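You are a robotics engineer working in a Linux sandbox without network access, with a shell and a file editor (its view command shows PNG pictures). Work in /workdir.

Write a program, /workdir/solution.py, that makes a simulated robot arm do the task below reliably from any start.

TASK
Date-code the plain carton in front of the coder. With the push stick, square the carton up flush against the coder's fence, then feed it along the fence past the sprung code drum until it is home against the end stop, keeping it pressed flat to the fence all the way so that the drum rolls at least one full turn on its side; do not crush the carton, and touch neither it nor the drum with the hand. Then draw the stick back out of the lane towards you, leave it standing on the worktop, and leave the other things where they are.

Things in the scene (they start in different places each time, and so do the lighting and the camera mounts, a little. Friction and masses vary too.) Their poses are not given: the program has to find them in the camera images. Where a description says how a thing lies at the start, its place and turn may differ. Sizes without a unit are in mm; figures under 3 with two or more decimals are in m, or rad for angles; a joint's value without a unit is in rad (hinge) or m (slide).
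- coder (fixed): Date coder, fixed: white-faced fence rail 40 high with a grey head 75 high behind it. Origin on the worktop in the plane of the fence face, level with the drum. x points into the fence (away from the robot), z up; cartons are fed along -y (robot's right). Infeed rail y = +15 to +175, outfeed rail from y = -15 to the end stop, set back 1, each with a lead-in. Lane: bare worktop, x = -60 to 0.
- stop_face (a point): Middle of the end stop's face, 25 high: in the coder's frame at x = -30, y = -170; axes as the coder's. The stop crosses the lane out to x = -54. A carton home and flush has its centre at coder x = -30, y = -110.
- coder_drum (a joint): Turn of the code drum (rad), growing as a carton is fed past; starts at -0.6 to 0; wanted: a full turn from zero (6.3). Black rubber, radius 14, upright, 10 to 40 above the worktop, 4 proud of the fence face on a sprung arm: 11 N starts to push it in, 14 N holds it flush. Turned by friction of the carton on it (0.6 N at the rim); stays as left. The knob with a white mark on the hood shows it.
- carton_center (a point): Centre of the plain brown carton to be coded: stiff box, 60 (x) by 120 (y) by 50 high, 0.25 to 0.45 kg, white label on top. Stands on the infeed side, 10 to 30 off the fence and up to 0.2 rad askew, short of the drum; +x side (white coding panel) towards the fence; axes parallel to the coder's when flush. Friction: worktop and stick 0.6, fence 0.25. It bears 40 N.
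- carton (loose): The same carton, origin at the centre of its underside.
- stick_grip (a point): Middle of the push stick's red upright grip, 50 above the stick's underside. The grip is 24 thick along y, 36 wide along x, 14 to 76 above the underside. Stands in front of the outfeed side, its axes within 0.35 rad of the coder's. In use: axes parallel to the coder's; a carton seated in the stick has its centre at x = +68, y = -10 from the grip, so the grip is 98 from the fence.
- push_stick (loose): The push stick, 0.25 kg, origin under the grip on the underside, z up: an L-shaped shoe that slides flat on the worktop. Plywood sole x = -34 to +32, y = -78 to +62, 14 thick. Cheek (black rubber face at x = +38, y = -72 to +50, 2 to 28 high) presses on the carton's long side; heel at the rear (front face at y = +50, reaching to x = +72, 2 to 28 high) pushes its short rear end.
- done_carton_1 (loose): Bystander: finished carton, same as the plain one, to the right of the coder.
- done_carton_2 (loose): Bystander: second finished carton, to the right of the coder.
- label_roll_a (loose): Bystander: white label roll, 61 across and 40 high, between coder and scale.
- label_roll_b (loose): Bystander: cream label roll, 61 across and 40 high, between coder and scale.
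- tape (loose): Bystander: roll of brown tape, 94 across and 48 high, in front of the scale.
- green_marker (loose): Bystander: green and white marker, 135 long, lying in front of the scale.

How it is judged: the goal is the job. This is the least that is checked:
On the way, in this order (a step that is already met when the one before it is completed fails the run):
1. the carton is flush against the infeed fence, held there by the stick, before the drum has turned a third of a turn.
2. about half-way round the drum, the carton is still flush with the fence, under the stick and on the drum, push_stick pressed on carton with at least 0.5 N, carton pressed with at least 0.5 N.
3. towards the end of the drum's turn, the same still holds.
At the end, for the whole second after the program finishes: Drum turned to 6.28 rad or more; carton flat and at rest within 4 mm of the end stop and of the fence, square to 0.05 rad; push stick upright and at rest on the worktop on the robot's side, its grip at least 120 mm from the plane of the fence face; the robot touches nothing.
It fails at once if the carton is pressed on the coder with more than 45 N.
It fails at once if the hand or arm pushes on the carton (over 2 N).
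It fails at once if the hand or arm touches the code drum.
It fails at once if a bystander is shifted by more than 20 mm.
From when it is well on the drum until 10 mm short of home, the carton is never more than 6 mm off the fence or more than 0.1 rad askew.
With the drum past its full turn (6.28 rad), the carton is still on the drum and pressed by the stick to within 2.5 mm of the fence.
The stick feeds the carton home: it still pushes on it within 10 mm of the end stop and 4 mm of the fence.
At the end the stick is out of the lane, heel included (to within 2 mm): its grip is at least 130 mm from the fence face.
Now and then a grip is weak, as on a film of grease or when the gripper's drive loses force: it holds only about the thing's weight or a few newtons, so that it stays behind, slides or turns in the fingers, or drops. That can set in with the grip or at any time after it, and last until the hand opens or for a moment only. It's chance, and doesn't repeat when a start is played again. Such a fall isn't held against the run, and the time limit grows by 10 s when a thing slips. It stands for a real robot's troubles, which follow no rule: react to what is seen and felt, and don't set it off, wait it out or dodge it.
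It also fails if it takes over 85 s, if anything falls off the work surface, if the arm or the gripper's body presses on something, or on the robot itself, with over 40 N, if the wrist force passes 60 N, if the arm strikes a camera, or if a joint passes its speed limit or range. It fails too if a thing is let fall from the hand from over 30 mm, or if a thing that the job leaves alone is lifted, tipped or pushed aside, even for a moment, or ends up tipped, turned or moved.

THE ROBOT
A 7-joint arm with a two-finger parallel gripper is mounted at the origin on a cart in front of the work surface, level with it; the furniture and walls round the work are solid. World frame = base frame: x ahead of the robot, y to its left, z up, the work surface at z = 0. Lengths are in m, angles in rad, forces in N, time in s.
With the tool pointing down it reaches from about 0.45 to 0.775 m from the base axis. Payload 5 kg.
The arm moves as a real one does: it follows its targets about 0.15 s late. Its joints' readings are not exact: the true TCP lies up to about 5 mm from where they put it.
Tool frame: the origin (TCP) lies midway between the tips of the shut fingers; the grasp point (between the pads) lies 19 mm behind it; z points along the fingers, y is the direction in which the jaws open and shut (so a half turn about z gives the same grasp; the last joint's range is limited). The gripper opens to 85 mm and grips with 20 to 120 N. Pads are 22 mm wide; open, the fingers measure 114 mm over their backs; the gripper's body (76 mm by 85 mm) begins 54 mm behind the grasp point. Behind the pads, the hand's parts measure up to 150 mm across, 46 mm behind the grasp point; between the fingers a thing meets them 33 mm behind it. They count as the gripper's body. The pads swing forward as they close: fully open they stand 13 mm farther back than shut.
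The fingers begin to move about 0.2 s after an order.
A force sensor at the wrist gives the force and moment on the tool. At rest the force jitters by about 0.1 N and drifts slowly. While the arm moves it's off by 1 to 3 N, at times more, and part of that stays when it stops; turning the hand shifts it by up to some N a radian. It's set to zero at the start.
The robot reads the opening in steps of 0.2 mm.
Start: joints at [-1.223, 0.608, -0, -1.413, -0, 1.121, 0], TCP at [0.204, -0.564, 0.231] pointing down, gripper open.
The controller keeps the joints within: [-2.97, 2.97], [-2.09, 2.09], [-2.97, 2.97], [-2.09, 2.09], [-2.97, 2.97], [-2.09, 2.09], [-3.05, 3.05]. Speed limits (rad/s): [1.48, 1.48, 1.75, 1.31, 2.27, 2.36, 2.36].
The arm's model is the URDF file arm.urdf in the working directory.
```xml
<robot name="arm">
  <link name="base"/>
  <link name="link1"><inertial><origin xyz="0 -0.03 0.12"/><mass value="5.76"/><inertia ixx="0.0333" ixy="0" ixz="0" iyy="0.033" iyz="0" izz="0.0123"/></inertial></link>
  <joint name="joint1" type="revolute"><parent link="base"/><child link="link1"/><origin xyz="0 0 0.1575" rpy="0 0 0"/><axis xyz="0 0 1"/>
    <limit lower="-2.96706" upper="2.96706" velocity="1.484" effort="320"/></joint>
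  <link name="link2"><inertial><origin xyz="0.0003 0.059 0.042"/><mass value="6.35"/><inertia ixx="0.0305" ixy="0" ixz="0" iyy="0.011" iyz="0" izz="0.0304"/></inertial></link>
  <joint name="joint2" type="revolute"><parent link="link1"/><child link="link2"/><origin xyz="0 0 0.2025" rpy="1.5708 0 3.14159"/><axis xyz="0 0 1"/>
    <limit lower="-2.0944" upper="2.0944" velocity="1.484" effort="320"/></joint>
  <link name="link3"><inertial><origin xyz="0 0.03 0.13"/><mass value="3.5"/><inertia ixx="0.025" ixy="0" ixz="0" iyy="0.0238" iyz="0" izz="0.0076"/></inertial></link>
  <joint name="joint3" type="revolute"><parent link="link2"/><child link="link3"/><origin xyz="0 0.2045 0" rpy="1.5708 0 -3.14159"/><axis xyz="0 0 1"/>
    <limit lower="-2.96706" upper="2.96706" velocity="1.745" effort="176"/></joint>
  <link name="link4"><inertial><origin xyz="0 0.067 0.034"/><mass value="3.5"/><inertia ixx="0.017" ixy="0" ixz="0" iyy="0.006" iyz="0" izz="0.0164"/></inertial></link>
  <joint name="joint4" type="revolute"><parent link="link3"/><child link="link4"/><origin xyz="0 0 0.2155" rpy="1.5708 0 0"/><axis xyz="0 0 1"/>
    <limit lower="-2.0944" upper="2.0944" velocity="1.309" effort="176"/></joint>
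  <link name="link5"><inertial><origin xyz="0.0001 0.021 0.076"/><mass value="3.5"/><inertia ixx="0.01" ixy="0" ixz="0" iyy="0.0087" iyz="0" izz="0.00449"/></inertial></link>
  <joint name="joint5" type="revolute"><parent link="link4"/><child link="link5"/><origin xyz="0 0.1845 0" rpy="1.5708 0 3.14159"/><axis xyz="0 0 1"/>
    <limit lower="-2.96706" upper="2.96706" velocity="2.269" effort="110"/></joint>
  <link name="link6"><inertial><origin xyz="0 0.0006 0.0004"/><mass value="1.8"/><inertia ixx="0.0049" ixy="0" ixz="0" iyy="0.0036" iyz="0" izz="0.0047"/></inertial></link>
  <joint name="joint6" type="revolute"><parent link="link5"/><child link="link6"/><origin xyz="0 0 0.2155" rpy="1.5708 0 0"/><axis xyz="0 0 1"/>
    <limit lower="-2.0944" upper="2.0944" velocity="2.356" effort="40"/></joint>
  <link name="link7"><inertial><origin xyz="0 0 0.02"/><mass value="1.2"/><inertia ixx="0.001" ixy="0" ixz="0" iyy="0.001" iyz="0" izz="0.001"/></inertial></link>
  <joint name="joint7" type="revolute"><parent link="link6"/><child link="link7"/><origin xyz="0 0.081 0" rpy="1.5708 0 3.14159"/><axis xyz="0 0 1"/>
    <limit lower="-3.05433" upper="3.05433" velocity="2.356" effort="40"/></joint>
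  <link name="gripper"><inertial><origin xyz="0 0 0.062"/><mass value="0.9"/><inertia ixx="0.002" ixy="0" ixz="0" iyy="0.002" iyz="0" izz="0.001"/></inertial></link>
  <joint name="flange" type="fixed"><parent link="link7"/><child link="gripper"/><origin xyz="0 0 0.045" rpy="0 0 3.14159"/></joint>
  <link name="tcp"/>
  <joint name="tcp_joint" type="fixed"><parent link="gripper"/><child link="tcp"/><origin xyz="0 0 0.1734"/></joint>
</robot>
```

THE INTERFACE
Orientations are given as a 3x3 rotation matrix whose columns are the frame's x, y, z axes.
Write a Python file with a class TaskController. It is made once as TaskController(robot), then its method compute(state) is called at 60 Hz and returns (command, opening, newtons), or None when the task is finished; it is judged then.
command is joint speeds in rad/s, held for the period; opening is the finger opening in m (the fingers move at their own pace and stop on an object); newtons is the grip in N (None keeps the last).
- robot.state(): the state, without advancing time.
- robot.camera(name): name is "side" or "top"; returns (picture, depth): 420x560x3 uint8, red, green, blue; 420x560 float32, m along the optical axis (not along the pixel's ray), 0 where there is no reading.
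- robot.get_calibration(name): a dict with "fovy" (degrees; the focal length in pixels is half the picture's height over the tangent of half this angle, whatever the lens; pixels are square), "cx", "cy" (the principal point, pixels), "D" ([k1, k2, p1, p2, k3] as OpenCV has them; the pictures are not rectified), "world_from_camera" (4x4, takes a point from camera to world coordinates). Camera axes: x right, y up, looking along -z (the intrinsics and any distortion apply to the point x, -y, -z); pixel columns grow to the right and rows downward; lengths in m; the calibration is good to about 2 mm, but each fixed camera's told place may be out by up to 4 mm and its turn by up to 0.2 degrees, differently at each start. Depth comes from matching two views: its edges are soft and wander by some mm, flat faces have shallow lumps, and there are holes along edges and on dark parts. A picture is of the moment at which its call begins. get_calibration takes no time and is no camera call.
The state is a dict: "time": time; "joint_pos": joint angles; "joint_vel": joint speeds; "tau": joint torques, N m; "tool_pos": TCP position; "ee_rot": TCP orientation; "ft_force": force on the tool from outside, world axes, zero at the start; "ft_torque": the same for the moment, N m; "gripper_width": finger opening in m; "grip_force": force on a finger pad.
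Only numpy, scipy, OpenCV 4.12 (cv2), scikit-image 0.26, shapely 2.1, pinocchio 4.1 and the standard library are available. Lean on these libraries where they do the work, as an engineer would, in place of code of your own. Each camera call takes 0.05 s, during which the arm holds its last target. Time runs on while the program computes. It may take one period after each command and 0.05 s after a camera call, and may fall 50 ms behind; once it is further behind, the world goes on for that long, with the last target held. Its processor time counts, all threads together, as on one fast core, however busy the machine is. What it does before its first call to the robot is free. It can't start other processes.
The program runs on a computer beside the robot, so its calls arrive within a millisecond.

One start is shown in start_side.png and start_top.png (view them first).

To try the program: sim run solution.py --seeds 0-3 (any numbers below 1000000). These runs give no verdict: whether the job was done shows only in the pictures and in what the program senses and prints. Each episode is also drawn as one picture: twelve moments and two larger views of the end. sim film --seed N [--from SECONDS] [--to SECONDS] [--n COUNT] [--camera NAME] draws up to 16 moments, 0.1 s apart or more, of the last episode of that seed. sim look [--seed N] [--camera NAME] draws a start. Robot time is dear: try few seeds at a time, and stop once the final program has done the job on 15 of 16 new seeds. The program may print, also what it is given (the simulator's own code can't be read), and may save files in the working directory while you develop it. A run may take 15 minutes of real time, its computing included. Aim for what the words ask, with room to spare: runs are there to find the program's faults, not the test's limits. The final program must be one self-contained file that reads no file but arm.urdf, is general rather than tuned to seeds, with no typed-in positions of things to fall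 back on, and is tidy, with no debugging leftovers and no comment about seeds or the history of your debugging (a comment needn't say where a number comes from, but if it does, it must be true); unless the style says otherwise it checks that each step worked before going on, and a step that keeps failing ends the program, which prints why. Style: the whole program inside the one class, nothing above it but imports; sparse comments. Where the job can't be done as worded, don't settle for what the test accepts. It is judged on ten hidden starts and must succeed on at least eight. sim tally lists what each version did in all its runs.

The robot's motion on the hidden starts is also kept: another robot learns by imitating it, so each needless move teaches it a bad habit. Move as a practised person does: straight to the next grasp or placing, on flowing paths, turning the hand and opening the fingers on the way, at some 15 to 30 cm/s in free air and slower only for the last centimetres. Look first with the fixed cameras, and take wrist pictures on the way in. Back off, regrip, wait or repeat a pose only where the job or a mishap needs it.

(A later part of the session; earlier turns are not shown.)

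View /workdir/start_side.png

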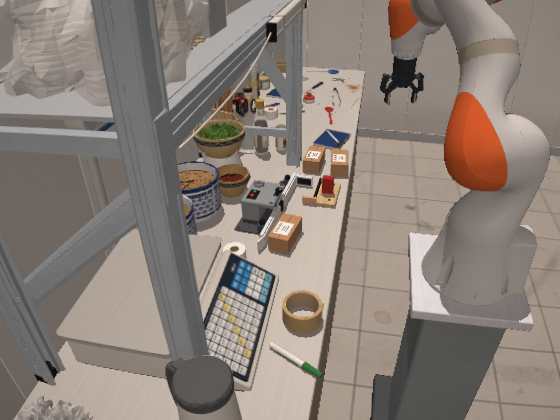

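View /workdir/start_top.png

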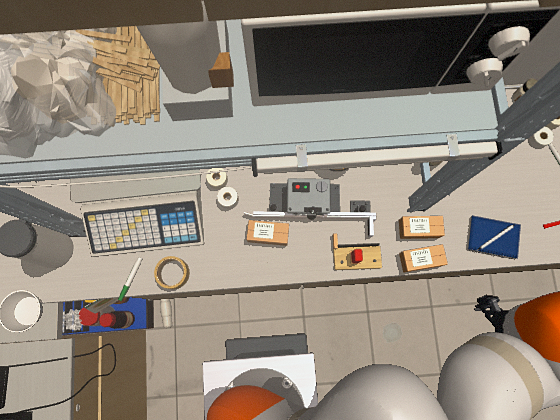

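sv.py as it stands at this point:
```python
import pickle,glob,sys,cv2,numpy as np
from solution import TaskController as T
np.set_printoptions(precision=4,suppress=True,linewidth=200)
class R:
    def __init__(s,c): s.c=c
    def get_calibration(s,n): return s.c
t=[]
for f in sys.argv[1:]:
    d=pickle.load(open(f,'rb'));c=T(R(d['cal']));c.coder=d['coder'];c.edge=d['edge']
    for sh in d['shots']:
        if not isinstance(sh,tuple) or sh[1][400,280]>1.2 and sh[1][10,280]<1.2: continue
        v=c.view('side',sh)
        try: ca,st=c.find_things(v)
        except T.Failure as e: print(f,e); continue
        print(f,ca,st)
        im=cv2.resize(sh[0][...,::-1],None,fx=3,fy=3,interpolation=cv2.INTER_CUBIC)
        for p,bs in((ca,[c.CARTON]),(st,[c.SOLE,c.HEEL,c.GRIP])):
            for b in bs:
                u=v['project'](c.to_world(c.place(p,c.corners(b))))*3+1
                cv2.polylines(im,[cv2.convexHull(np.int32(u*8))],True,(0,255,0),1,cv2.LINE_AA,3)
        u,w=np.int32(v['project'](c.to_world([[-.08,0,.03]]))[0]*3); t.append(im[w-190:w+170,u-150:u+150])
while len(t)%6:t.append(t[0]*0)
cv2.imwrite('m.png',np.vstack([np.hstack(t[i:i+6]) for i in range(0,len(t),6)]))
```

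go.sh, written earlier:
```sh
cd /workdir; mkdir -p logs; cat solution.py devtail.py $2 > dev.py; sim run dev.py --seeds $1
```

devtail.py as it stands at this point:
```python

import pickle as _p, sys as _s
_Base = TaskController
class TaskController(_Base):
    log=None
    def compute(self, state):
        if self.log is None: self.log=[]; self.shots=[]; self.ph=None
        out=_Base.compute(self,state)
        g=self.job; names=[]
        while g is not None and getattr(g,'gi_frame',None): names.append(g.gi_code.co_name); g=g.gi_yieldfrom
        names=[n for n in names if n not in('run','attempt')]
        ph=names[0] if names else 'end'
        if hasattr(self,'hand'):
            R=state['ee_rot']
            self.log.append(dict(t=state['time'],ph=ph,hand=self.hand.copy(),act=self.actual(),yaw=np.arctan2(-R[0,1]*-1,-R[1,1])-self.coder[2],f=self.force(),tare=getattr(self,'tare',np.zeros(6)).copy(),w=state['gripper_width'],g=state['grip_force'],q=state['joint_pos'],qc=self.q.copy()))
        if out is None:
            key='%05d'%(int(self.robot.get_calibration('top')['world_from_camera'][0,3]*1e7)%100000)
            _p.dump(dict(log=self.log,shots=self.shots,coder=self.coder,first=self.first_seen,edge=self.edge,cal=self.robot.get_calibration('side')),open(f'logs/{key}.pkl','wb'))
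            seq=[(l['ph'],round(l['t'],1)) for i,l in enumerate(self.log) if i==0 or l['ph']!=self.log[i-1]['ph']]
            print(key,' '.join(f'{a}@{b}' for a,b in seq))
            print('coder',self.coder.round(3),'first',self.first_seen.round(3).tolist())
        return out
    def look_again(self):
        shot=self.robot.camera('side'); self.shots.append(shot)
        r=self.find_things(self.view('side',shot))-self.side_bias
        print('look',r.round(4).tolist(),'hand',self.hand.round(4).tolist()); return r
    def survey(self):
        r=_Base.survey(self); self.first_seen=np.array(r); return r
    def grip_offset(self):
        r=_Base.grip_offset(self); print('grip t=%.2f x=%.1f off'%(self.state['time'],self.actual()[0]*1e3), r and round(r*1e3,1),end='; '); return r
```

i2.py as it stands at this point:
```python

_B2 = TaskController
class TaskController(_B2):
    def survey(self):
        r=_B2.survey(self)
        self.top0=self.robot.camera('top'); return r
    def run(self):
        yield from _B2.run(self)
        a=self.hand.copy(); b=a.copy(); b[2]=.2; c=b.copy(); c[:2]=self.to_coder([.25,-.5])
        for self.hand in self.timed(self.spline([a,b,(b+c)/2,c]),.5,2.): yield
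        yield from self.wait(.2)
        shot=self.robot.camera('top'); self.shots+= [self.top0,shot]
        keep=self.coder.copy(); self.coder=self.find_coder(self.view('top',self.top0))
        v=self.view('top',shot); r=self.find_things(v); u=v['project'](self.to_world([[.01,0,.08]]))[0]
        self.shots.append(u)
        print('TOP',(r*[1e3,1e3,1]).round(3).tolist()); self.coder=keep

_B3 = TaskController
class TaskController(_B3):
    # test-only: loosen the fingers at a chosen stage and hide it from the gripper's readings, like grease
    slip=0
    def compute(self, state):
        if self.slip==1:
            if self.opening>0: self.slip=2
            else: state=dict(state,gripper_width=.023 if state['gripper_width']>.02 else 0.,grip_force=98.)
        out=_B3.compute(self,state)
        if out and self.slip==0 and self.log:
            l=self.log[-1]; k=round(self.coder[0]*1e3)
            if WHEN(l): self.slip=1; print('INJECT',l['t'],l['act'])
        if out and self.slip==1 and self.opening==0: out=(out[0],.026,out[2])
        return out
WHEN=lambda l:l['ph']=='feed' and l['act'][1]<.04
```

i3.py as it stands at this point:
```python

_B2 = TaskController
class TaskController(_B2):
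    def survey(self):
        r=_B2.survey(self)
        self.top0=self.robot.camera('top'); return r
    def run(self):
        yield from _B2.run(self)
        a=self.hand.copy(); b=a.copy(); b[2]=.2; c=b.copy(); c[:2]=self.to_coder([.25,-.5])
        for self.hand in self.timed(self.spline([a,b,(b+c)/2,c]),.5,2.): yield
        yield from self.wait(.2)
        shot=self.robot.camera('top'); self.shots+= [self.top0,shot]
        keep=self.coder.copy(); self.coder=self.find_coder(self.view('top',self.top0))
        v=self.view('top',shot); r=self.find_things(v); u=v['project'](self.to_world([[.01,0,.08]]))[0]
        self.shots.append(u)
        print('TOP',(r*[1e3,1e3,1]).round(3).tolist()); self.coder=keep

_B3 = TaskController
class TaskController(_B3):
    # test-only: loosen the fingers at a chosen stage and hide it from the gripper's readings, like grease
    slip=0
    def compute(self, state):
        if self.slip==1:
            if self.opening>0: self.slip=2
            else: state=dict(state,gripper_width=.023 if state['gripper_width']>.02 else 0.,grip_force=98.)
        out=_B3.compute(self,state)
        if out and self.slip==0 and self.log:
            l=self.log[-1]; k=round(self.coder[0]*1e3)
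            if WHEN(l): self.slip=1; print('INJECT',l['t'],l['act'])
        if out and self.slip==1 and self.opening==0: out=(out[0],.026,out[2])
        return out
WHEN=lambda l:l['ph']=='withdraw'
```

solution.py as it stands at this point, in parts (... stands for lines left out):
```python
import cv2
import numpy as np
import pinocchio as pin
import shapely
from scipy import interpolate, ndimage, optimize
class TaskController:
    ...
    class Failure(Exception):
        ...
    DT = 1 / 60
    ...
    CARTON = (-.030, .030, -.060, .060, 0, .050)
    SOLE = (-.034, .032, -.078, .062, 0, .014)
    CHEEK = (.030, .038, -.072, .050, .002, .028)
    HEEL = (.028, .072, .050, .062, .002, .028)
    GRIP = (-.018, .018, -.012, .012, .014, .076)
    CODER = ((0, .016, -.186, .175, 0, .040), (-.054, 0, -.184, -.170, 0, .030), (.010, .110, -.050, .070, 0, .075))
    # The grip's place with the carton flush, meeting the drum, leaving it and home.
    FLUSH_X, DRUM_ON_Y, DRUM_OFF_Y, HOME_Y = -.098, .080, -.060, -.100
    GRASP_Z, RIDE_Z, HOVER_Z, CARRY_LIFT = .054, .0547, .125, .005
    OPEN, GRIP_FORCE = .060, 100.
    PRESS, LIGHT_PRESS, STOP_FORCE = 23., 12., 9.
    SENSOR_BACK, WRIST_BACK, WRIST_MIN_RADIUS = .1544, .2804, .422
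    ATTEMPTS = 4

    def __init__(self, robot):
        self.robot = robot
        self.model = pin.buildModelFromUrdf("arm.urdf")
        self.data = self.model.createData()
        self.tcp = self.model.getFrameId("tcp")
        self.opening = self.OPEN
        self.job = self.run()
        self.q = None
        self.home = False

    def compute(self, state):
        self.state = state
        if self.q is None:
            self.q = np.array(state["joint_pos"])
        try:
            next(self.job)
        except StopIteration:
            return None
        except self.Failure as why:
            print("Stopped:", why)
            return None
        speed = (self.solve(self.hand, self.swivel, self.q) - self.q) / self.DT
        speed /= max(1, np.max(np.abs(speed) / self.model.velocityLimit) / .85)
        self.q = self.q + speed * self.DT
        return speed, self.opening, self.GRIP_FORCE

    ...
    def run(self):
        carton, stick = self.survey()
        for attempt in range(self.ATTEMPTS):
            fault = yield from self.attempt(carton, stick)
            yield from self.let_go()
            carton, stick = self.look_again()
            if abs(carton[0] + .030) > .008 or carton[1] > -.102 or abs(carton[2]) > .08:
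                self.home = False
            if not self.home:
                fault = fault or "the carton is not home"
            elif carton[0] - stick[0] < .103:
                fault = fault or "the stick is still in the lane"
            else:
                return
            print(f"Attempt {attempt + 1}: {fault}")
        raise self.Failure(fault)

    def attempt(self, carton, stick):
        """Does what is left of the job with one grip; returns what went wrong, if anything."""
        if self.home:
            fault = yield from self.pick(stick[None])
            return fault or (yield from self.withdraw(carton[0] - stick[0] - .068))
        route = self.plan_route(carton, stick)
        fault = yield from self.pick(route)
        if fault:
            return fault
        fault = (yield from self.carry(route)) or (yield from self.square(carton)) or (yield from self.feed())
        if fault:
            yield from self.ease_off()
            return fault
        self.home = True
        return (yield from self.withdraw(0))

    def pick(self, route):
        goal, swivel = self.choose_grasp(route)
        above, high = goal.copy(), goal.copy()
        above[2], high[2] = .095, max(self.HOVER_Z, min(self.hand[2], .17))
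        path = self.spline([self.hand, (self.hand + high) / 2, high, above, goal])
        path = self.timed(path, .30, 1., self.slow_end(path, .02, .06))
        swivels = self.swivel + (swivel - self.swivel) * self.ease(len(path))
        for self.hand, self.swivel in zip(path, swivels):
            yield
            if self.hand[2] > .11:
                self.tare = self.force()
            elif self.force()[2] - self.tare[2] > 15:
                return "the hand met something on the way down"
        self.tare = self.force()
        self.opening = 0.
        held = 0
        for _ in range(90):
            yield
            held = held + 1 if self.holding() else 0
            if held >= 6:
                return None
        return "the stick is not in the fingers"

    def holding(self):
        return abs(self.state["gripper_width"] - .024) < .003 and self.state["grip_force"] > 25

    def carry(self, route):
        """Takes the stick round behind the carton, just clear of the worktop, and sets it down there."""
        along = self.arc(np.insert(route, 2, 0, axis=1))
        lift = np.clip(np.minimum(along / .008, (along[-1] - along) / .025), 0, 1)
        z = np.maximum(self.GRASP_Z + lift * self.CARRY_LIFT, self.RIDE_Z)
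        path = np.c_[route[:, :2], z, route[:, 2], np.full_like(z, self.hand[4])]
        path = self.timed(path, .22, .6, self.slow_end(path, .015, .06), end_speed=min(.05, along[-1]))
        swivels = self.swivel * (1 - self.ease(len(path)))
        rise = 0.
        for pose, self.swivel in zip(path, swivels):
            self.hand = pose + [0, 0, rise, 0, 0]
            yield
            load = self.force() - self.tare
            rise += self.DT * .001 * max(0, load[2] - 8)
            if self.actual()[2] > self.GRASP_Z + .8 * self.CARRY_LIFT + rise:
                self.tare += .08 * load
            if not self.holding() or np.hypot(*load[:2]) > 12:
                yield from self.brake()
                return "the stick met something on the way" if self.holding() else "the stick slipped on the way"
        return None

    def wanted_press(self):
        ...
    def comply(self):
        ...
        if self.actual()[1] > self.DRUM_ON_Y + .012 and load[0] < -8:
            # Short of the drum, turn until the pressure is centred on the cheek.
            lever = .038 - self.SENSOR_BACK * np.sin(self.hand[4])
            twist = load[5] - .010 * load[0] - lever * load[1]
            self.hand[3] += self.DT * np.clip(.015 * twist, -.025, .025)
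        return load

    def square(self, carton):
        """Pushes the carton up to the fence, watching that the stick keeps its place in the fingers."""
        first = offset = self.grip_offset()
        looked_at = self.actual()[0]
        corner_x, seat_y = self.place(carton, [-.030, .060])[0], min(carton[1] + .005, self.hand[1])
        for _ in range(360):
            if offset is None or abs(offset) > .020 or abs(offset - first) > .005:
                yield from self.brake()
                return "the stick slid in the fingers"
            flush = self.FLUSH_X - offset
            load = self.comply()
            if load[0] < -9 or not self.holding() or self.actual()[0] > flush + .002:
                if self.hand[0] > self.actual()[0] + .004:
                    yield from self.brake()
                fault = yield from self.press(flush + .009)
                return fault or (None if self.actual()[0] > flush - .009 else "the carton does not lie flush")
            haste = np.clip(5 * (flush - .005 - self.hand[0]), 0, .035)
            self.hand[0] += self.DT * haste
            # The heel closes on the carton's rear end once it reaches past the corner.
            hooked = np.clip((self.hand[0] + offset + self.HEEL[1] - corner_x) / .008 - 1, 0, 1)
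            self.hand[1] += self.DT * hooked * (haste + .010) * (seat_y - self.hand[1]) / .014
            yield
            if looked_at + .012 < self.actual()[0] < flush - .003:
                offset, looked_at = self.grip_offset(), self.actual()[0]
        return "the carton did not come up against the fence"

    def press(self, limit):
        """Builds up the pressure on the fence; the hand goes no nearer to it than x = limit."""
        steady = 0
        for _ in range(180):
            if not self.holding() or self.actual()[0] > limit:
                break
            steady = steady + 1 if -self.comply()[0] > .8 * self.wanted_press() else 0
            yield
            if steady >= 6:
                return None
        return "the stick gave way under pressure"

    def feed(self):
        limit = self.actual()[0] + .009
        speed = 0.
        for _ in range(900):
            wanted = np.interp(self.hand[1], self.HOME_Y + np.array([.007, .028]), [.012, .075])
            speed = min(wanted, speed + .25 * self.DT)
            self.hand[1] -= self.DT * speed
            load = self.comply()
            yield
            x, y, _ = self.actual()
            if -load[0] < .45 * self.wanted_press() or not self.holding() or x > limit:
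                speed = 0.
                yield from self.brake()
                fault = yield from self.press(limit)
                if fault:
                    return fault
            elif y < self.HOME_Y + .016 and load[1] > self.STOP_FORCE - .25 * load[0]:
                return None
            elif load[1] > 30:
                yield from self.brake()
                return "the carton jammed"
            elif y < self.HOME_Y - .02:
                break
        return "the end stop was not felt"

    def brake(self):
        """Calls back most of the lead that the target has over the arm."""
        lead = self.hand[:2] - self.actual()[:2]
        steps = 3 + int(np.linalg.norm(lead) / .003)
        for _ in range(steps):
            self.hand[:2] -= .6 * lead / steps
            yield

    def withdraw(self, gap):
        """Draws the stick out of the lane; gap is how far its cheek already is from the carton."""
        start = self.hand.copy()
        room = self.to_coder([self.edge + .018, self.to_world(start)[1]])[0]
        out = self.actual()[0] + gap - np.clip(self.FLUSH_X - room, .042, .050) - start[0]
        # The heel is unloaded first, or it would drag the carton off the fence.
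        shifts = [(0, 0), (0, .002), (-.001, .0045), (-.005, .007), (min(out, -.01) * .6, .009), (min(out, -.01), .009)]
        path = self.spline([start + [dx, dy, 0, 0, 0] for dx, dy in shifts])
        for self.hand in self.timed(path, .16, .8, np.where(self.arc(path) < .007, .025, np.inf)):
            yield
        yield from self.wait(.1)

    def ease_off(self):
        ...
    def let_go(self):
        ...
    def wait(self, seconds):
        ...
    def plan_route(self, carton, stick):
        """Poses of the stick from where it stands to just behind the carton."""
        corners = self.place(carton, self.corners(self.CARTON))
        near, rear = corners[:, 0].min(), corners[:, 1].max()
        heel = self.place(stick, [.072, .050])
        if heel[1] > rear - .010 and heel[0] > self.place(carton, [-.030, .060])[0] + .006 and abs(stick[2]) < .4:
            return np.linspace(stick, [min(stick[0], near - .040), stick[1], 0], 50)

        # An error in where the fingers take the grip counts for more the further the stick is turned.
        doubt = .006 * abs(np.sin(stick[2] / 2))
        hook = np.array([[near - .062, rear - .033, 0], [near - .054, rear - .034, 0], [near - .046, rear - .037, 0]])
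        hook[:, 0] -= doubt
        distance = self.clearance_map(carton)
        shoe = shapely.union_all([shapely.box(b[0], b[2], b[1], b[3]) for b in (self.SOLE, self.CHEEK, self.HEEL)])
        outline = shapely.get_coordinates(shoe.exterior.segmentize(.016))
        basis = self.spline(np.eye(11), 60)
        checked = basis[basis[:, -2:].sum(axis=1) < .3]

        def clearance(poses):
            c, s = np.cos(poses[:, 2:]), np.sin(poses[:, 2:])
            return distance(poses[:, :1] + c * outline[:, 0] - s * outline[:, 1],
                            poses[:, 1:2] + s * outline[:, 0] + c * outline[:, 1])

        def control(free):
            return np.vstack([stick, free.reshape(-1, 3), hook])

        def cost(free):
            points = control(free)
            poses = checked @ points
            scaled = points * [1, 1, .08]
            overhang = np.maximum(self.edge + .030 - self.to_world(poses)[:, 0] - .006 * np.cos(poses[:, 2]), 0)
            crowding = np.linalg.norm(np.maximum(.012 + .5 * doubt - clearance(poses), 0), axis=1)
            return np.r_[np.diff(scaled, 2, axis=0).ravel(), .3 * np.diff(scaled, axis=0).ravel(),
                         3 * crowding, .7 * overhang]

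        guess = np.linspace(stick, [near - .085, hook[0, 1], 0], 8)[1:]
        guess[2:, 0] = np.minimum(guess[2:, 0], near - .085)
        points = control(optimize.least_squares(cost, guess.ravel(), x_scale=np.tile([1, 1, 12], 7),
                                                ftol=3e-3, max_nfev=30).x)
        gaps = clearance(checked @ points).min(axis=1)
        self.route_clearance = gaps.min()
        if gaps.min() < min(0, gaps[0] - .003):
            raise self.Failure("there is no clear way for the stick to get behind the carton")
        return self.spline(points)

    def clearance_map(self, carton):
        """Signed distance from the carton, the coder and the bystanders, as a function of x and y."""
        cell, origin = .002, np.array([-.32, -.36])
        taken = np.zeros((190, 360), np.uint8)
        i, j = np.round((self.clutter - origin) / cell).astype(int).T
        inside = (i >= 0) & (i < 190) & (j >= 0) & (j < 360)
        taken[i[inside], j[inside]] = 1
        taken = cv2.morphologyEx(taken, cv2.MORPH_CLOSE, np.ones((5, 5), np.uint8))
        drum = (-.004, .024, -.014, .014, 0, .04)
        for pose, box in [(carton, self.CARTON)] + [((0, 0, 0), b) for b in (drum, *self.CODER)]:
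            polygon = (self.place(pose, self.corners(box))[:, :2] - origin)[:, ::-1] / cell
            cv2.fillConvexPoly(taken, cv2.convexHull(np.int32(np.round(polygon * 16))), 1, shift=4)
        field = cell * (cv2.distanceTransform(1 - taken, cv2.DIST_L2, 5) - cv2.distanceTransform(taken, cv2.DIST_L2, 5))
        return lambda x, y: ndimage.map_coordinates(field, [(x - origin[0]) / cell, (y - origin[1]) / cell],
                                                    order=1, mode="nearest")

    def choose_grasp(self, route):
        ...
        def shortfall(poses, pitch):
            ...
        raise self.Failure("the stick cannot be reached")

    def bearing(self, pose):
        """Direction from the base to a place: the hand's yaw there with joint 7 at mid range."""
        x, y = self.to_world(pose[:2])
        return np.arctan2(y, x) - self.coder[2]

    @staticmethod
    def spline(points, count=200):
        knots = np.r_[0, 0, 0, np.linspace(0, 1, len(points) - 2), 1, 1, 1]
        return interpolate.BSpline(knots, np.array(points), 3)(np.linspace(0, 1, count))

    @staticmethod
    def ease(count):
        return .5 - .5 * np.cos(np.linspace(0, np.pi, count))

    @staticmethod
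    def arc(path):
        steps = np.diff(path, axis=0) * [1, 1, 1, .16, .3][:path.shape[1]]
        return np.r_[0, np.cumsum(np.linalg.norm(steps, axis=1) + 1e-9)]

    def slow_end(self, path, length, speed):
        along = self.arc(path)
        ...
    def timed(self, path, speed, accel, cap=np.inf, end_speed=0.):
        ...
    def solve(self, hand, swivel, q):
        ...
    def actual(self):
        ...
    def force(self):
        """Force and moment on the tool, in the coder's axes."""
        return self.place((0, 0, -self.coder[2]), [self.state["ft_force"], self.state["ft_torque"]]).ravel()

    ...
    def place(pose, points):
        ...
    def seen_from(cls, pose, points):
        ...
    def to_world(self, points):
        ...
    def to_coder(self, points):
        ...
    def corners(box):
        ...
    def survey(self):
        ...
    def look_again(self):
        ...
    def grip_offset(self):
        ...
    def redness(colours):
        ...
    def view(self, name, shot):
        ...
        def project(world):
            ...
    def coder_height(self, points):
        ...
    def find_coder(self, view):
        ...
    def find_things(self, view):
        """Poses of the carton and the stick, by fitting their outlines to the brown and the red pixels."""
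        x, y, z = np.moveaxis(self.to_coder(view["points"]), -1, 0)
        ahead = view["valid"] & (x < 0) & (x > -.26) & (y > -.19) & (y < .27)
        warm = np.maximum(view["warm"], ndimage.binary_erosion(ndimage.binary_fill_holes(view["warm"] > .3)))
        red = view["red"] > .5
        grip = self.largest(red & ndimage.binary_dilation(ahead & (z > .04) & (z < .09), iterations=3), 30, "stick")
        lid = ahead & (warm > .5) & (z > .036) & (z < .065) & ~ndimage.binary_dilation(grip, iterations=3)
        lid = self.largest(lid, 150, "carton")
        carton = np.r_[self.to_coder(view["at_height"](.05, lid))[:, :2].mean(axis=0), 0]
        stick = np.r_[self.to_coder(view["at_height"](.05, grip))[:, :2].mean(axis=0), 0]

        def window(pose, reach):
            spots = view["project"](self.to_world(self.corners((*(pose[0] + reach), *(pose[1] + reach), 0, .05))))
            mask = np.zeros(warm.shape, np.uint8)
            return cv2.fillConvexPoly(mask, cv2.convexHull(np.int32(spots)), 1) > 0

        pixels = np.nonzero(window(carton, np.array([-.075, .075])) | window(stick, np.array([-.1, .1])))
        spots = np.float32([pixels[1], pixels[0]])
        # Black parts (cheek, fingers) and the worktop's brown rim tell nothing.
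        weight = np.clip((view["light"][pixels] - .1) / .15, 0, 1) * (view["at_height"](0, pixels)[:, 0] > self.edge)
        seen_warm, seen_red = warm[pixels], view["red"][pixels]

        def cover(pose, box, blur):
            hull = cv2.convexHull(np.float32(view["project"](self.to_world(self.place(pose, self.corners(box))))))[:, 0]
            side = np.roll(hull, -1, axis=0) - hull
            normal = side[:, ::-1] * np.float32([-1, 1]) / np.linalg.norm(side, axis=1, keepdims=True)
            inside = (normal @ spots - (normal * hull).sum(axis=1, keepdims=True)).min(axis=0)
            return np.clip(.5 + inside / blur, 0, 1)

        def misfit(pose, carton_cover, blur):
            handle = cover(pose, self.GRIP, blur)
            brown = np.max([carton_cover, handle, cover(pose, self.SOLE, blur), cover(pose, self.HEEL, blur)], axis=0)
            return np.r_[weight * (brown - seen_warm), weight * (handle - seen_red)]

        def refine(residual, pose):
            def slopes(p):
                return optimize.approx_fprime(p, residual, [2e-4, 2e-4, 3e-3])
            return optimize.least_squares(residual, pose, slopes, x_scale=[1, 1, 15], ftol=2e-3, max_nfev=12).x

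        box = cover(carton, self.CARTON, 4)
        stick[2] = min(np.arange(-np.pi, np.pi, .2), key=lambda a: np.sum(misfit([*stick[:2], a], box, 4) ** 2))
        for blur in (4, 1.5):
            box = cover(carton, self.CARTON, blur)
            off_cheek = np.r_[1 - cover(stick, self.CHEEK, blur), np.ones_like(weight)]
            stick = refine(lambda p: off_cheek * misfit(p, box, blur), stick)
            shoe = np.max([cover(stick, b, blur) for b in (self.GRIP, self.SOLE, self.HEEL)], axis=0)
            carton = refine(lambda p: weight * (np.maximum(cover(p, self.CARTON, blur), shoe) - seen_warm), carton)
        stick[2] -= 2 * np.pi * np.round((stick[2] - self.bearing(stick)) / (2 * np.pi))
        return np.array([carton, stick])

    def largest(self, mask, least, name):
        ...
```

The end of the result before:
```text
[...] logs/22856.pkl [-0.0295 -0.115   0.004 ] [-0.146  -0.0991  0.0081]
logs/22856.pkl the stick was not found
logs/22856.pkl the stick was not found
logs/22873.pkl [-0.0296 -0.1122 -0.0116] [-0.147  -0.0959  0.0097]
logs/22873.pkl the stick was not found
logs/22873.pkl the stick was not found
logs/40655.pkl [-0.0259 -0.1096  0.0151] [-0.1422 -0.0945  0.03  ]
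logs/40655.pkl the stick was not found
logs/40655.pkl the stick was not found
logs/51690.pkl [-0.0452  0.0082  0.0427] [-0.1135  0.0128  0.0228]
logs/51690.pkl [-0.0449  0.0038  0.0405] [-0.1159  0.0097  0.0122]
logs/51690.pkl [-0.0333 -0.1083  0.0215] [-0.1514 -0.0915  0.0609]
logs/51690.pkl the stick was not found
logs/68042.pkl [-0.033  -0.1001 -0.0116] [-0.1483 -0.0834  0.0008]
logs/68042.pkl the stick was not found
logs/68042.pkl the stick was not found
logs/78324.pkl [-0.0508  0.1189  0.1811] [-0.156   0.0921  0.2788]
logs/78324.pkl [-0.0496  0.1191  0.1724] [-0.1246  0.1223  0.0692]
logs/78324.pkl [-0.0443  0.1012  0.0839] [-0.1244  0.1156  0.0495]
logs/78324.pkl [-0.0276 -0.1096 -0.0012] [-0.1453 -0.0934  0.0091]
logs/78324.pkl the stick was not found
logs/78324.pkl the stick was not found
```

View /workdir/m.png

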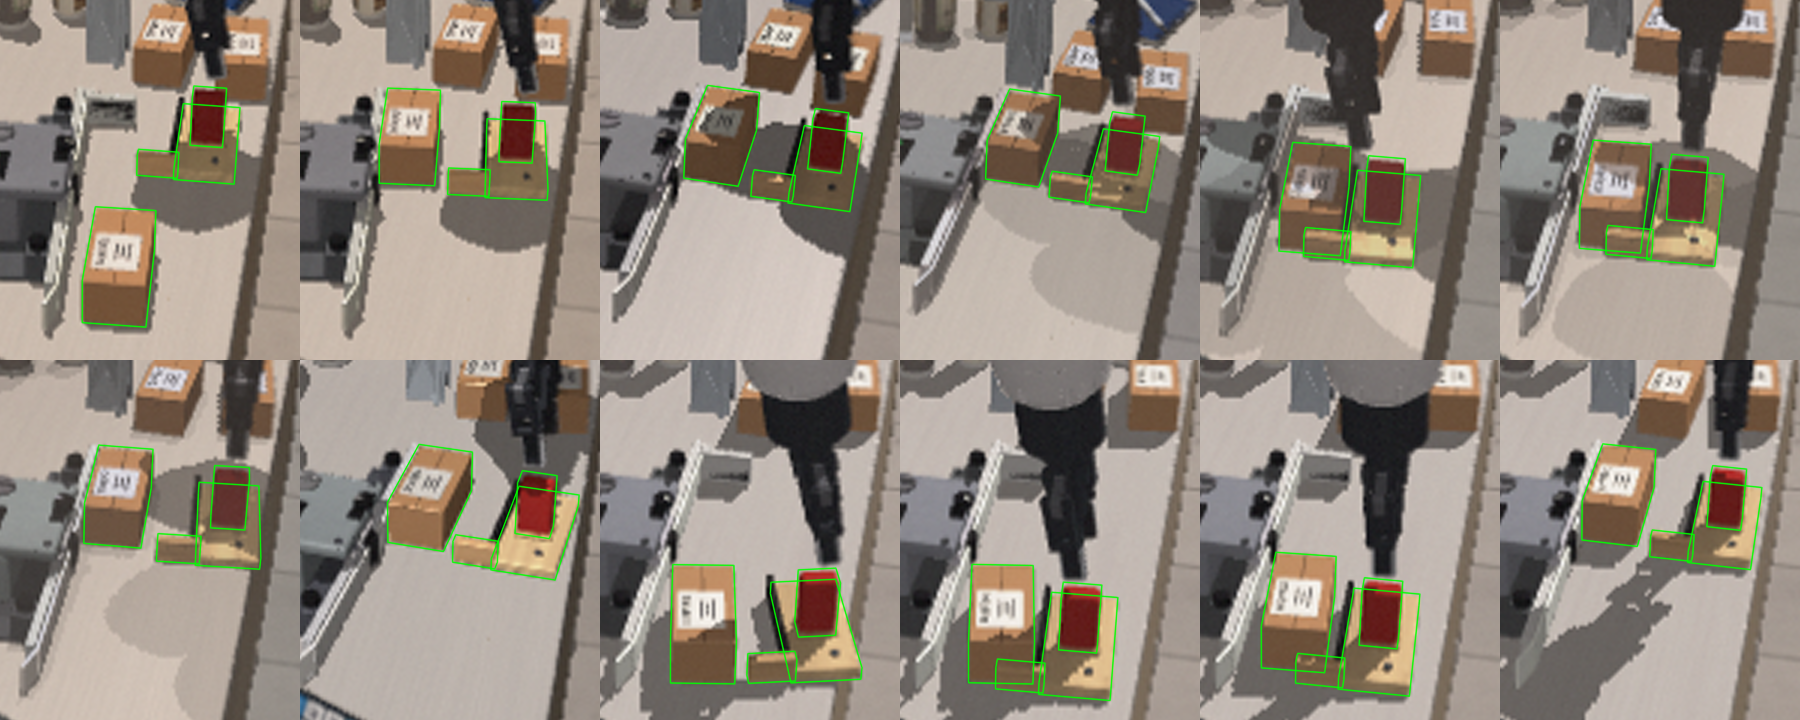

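```bash
cd /workdir; python - <<'E'
s=open('solution.py').read()
def rep(a,b):
    global s
    assert a in s,a
    s=s.replace(a,b)
def between(a,b,new):
    global s
    i=s.index(a); j=s.index(b,i); s=s[:i]+new+s[j:]
rep("ATTEMPTS = 4","ATTEMPTS = 8")
rep("""        self.state = state
""","""        self.state = state
        self.recent = self.recent[-2:] + [np.r_[state["ft_force"], state["ft_torque"], state["grip_force"]]]
        self.felt = np.median(self.recent, axis=0)
""")
rep("        self.home = False\n\n    def compute","        self.recent = []\n        self.home = False\n\n    def compute")
rep('self.state["grip_force"] > 25','self.felt[6] > 35')
rep('[self.state["ft_force"], self.state["ft_torque"]]','self.felt[:6].reshape(2, 3)')
rep("held >= 6","held >= 5")
rep("""            elif carton[0] - stick[0] < .103:
""","""            elif carton[0] - stick[0] < .103 or carton[0] - self.place(stick, self.corners(self.HEEL))[:, 0].max() < .030:
""")
rep("""                return "the hand met something""","""                yield from self.brake()
                return "the hand met something""")
rep("""        fault = (yield from self.carry(route)) or (yield from self.square(carton)) or (yield from self.feed())
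""","""        fault = (yield from self.carry(route)) or (yield from self.square(carton)) or (yield from self.feed(carton))
""")
rep("""        goal, swivel = self.choose_grasp(route)
""","""        goal, swivel = self.choose_grasp(route)
        self.offset_range = np.array([-1, 1]) * (.007 + 2 * self.doubt(route[0]))
""")
between("    def square(self","    def press(self",'''    def square(self, carton):
        """Pushes the carton up to the fence, watching that the stick keeps its place in the fingers."""
        corner_x = self.place(carton, [-.030, .060])[0]
        seat_y = min(max(carton[1] + .005, self.DRUM_ON_Y), self.hand[1])
        offset, looked_at = self.grip_offset(), self.actual()[0]
        for _ in range(360):
            if offset is None or not self.offset_range[0] < offset < self.offset_range[1]:
                yield from self.brake()
                return "the stick slid in the fingers"
            self.offset_range = np.clip(self.offset_range, offset - .005, offset + .005)
            flush = self.FLUSH_X - offset
            load = self.comply()
            if load[0] < -9 or not self.holding() or self.actual()[0] > flush + .002:
                if self.hand[0] > self.actual()[0] + .004:
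                    yield from self.brake()
                fault = yield from self.press(flush + .008)
                return fault or (None if self.actual()[0] > flush - .009 else "the carton does not lie flush")
            haste = np.clip(6 * (flush - .004 - self.hand[0]), 0, .035)
            self.hand[0] += self.DT * haste
            # The heel closes on the carton's rear end once it reaches past the corner.
            hooked = np.clip((self.hand[0] + offset + self.HEEL[1] - corner_x) / .008 - 1, 0, 1)
            self.hand[1] += self.DT * hooked * (haste + .010) * (seat_y - self.hand[1]) / .014
            yield
            if looked_at + .012 < self.actual()[0] < flush - .005:
                offset, looked_at = self.grip_offset(), self.actual()[0]
        return "the carton did not come up against the fence"

''')
rep("def feed(self):","def feed(self, carton):")
rep("""                fault = yield from self.press(limit)
                if fault:
                    return fault
""","""                fault = yield from self.square(carton)
                if fault or x > limit:
                    return fault or "the stick crept in the fingers"
""")
rep("""        lead = self.hand[:2] - self.actual()[:2]
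""","""        lead = self.hand[:3] - self.actual()
""")
rep("self.hand[:2] -= .6","self.hand[:3] -= .6")
between("        # The heel is unloaded first","        for self.hand in self.timed(path, .16",'''        out, turn = min(out, -.010), max(0, -start[3])
        # The heel is unloaded first, or it would drag the carton off the fence.
        shifts = [(0, 0, 0), (0, .002, 0), (-.001, .0045, 0), (-.005, .007, 0), (.6 * out, .009, turn), (out, .009, turn)]
        path = self.spline([start + [dx, dy, 0, yaw, 0] for dx, dy, yaw in shifts])
''')
between("        # An error in where the fingers","        hook = np.array","        doubt = self.doubt(stick)\n")
rep("""    def clearance_map(self""","""    @staticmethod
    def doubt(stick):
        \"\"\"The cameras' error cancels between stick and carton, but less so the further the stick is turned.\"\"\"
        return .006 * abs(np.sin(stick[2] / 2))

    def clearance_map(self""")
rep("""        seen_warm, seen_red = warm[pixels], view["red"][pixels]
""","""        seen_warm, seen_red = warm[pixels], view["red"][pixels]
        # Brown beyond the end stop belongs to the finished cartons.
        carton_weight = weight * ((y[pixels] > -.19) | (seen_warm < .1))
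""")
rep("""            return optimize.least_squares(residual, pose, slopes, x_scale=[1, 1, 15], ftol=2e-3, max_nfev=12).x""",
"""            reach = np.array([.008, .010, .3])
            return optimize.least_squares(residual, pose, slopes, (pose - reach, pose + reach), x_scale=reach,
                                          ftol=2e-3, max_nfev=12).x""")
rep("carton = refine(lambda p: weight * (np.maximum(cover(p, self.CARTON, blur), shoe) - seen_warm), carton)",
"""carton = refine(lambda p: carton_weight * (np.maximum(cover(p, self.CARTON, blur), shoe) - seen_warm),
                            carton)""")
rep("        lid = self.largest(lid,","        lid = self.largest(lid & (y > -.18),")
open('solution.py','w').write(s)
s=open('devtail.py').read()
rep("self.shots.append(shot)\n","self.shots.append(shot)\n        _p.dump(dict(shots=self.shots,coder=self.coder,edge=self.edge,cal=self.robot.get_calibration('side')),open('logs/look%d.pk'%(self.coder[0]*1e5),'wb'))\n")
open('devtail.py','w').write(s)
E
export OMP_NUM_THREADS=1 OPENBLAS_NUM_THREADS=1; python off.py | cut -c1-110,175-; python sv.py logs/*.pkl | grep -v "not found"
for i in 1 2 3 4; do cat epi.py inj.py > i$i.py; done
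echo "WHEN=lambda l:l['ph']=='carry' and l['act'][1]>.0" >> i1.py
echo "WHEN=lambda l:l['ph']=='feed' and l['act'][1]<.0" >> i2.py
echo "WHEN=lambda l:l['ph']=='withdraw'" >> i3.py
echo "WHEN=lambda l:l['ph']=='feed' and l['act'][1]<-.085" >> i4.py
bash go.sh 14 i3.py; bash go.sh 27 i4.py; bash go.sh 44 i2.py; bash go.sh 9 i1.py
```

```text
0.0000 d0 [ 0.5318 -0.1718  0.1084] 0.92 [-0.0546  0.1247 -0.0381] [-0.1349 -0.1338 -0.0725] clr 0.0099 edge 00.16 [0.0001 0.0013 0.0205]
0.0005 d1 [ 0.5463 -0.1568 -0.1031] 0.91 [-0.0477  0.1384  0.0908] [-0.1307 -0.0985 -0.0973] clr 0.0116 edge 00.10 [0.0008 0.0006 0.0353]
0.0005 d10 [ 0.5857 -0.183  -0.0711] 0.94 [-0.0527  0.1198  0.1221] [-0.1433  0.0118 -3.0005] clr 0.0143 edge  0.06 [0.0002 0.0008 0.0376]
0.0005 d11 [ 0.5209 -0.2246 -0.0946] 0.92 [-0.0554  0.1383 -0.1672] [-0.101  -0.053   0.0971] clr 0.0111 edge  0.13 [0.0004 0.0002 0.0225]
0.0000 d14 [ 0.526  -0.2101  0.0848] 0.93 [-0.0518  0.1275  0.0921] [-0.1242 -0.0462 -0.2598] clr 0.0092 edge  0.09 [0.0005 0.0006 0.0414]
0.0003 d17 [ 0.5776 -0.1939 -0.0221] 0.90 [-0.0564  0.1281  0.0356] [-0.1263 -0.0578 -0.381 ] clr 0.0117 edge  0.07 [0.0002 0.0009 0.0277]
0.0005 d2 [ 0.5534 -0.1297 -0.0776] 0.91 [-0.0492  0.1353 -0.2001] [-0.1379 -0.1413 -0.0636] clr 0.0116 edge 00.05 [0.001  0.0012 0.0337]
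0.0000 d20 [ 0.5397 -0.173   0.013 ] 0.93 [-0.0536  0.1193  0.1873] [-0.1295 -0.1097 -0.1036] clr 0.0114 edge  0.17 [0.     0.0007 0.0211]
0.0005 d22 [ 0.5275 -0.1557  0.0555] 0.92 [-0.0503  0.1416  0.1136] [-0.1385 -0.1095 -0.2405] clr 0.0106 edge  0.18 [0.001  0.0018 0.0752]
0.0010 d23 [ 0.5432 -0.1517 -0.0612] 0.93 [-0.0455  0.1229 -0.0821] [-0.1327 -0.1216 -0.057 ] clr 0.0118 edge  0.07 [0.001  0.0002 0.0232]
-0.0005 d25 [ 0.5307 -0.1356 -0.0011] 0.91 [-0.0543  0.1224  0.0834] [-0.1351 -0.1585  0.1711] clr 0.0116 edge9 0.19 [0.0004 0.0009 0.0227]
0.0000 d3 [ 0.5386 -0.1902  0.0368] 0.92 [-0.0536  0.1281 -0.1525] [-0.1322 -0.1126 -0.0325] clr 0.0110 edge 00.15 [0.0005 0.0023 0.0312]
0.0005 d33 [ 0.548  -0.1752 -0.0321] 0.91 [-0.048   0.1257 -0.0099] [-0.1312 -0.0925 -0.0615] clr 0.0114 edge  0.10 [0.0005 0.     0.0329]
0.0010 d4 [ 0.579  -0.1968  0.0833] 0.92 [-0.0558  0.1384 -0.1919] [-0.1393 -0.0831  1.4212] clr 0.0190 edge 00.01 [0.0004 0.0012 0.0222]
0.0000 d44 [ 0.5459 -0.1835  0.1107] 0.93 [-0.0579  0.1349 -0.0614] [-0.1321 -0.094  -0.0575] clr 0.0106 edge  0.12 [0.0002 0.0017 0.0141]
0.0010 d5 [ 0.5544 -0.2161 -0.0022] 0.92 [-0.0511  0.1369 -0.1092] [-0.1263 -0.0562 -2.5642] clr 0.0097 edge 00.04 [0.0005 0.0003 0.0285]
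logs/22856.pkl [-0.0541  0.1206 -0.0253] [-0.1362 -0.1309 -0.0519]
logs/22856.pkl [-0.0295 -0.115   0.004 ] [-0.146  -0.0991  0.0084]
logs/22873.pkl [-0.03   -0.104  -0.0035] [-0.147  -0.096   0.0101]
logs/40655.pkl [-0.0257 -0.1087  0.0221] [-0.1423 -0.0943  0.0294]
logs/51690.pkl [-0.0452  0.0082  0.0427] [-0.1135  0.0129  0.0234]
logs/51690.pkl [-0.045   0.0039  0.0404] [-0.1159  0.0099  0.0095]
logs/51690.pkl [-0.0333 -0.1077  0.0216] [-0.1514 -0.0915  0.0609]
logs/68042.pkl [-0.033  -0.1    -0.0108] [-0.1484 -0.0834  0.001 ]
logs/78324.pkl [-0.0508  0.1189  0.1811] [-0.156   0.0919  0.2806]
logs/78324.pkl [-0.0496  0.1191  0.1724] [-0.1245  0.1223  0.069 ]
logs/78324.pkl [-0.0443  0.1012  0.0839] [-0.1243  0.1156  0.0491]
logs/78324.pkl [-0.0276 -0.1097 -0.0015] [-0.1453 -0.0934  0.0092]
seed 14: ran (20.16 s, 0.97 s of it while the program computed)
  peaks (forces smoothed over 0.04 s; joint_speed as a share of its limit): {'wrist_N': 28.82, 'joint_speed': 0.59}
  printed:
    grip t=5.30 x=-141.1 off 0.5; grip t=5.60 x=-128.6 off 1.5; grip t=5.92 x=-116.3 off 0.5; grip t=6.30 x=-104.1 off 0.5; INJECT 11.6667 [-0.09758819 -0.10504286  0.0553176 ]
    look [[-0.0327, -0.1118, -0.0446], [-0.1015, -0.0995, -0.0088]] hand [-0.1476, -0.0988, 0.13, 0.008, 0.2]
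    Attempt 1: the stick is still in the lane
    look [[-0.0302, -0.1113, 0.0044], [-0.15, -0.0895, 0.0235]] hand [-0.1506, -0.0905, 0.13, 0.0, -0.0]
    TOP [[-28.597, -111.122, 0.001], [-149.307, -86.297, -0.019]]
    78957 pick@0.0 carry@3.4 square@5.3 feed@7.0 withdraw@11.7 let_go@12.5 pick@13.6 withdraw@15.4 let_go@16.2 end@17.3 wait@18.3 end@18.5
    coder [ 0.526 -0.21   0.085] first [[-0.052, 0.127, 0.092], [-0.124, -0.046, -0.26]]
seed 14 drawn, picture: /workdir/pics/film_28_14.png
1 run
seed 27: ran (22.46 s, 1.02 s of it while the program computed)
  peaks (forces smoothed over 0.04 s; joint_speed as a share of its limit): {'wrist_N': 32.08, 'joint_speed': 0.59}
  printed:
    grip t=5.36 x=-135.3 off 0.5; grip t=5.66 x=-122.7 off 0.5; grip t=5.97 x=-110.4 off 0.5; INJECT 10.6917 [-0.09636716 -0.0855991   0.05537416]
    grip t=11.01 x=-95.4 off -3.0; look [[-0.0317, -0.103, -0.0093], [-0.0989, -0.0932, 0.0142]] hand [-0.0861, -0.093, 0.13, -0.0096, 0.16]
    Attempt 1: the stick gave way under pressure
    grip t=15.72 x=-99.9 off -0.5; look [[-0.0308, -0.1112, -0.0051], [-0.1421, -0.0957, 0.0449]] hand [-0.143, -0.0938, 0.13, 0.0, 0.0]
    TOP [[-28.28, -110.833, -0.003], [-141.268, -94.45, -0.01]]
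    90233 pick@0.0 carry@3.4 square@5.4 feed@7.3 let_go@12.8 pick@13.9 carry@15.6 square@15.7 feed@16.9 withdraw@17.7 let_go@18.6 end@19.6 wait@20.6 end@20.8
    coder [ 0.52  -0.221 -0.028] first [[-0.044, 0.135, -0.132], [-0.12, -0.025, -0.098]]
seed 27 drawn, picture: /workdir/pics/film_29_27.png
1 run
seed 44: ran (21.07 s, 0.96 s of it while the program computed)
  peaks (forces smoothed over 0.04 s; joint_speed as a share of its limit): {'wrist_N': 30.19, 'joint_speed': 0.61}
  printed:
    grip t=5.28 x=-145.0 off -1.5; grip t=5.58 x=-132.4 off -0.5; grip t=5.90 x=-120.1 off -0.5; grip t=6.22 x=-108.0 off -1.0; INJECT 9.15 [-0.09801562 -0.00063702  0.05500187]
    grip t=9.52 x=-95.6 off -12.5; look [[-0.0392, -0.0344, 0.1202], [-0.1078, -0.0313, 0.0969]] hand [-0.0957, -0.0267, 0.13, 0.0069, 0.18]
    Attempt 1: the stick slid in the fingers
    grip t=12.72 x=-113.1 off 0.0; look [[-0.0303, -0.1101, 0.0211], [-0.1484, -0.0983, 0.0547]] hand [-0.1485, -0.0928, 0.13, 0.0, -0.0]
    TOP [[-29.657, -111.527, 0.003], [-147.459, -95.476, 0.036]]
    30549 pick@0.0 carry@3.4 square@5.3 feed@7.0 let_go@9.6 pick@10.7 carry@12.3 square@12.7 feed@14.3 withdraw@16.3 let_go@17.1 end@18.2 wait@19.2 end@19.4
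    coder [ 0.546 -0.183  0.111] first [[-0.058, 0.135, -0.061], [-0.132, -0.094, -0.057]]
seed 44 drawn, picture: /workdir/pics/film_30_44.png
1 run
seed 9: ran (20.31 s, 1.06 s of it while the program computed)
  peaks (forces smoothed over 0.04 s; joint_speed as a share of its limit): {'wrist_N': 31.92, 'joint_speed': 0.62}
  printed:
    INJECT 4.025 [-0.15454901  0.00118121  0.05894091]
    grip t=5.33 x=-143.1 off -8.0; grip t=5.61 x=-130.7 off -15.5; look [[-0.0494, 0.1428, 0.173], [-0.1416, 0.1588, -0.062]] hand [-0.1282, 0.1596, 0.13, 0.0, 0.1]
    Attempt 1: the stick slid in the fingers
    grip t=8.69 x=-141.6 off -0.5; grip t=9.14 x=-129.5 off -0.5; grip t=9.46 x=-117.2 off -1.0; grip t=9.79 x=-105.1 off -1.0; look [[-0.0298, -0.1048, 0.0139], [-0.1456, -0.0905, 0.0149]] hand [-0.1455, -0.0951, 0.13, 0.0021, 0.0]
    TOP [[-31.608, -108.833, -0.028], [-148.651, -91.411, -0.03]]
    41915 pick@0.0 carry@3.5 square@5.3 let_go@5.7 pick@6.8 carry@8.4 square@8.7 feed@10.8 withdraw@15.4 let_go@16.3 end@17.3 wait@18.4 end@18.6
    coder [ 0.582 -0.177  0.073] first [[-0.048, 0.141, 0.161], [-0.139, -0.035, -0.719]]
seed 9 drawn, picture: /workdir/pics/film_31_9.png
1 run
```

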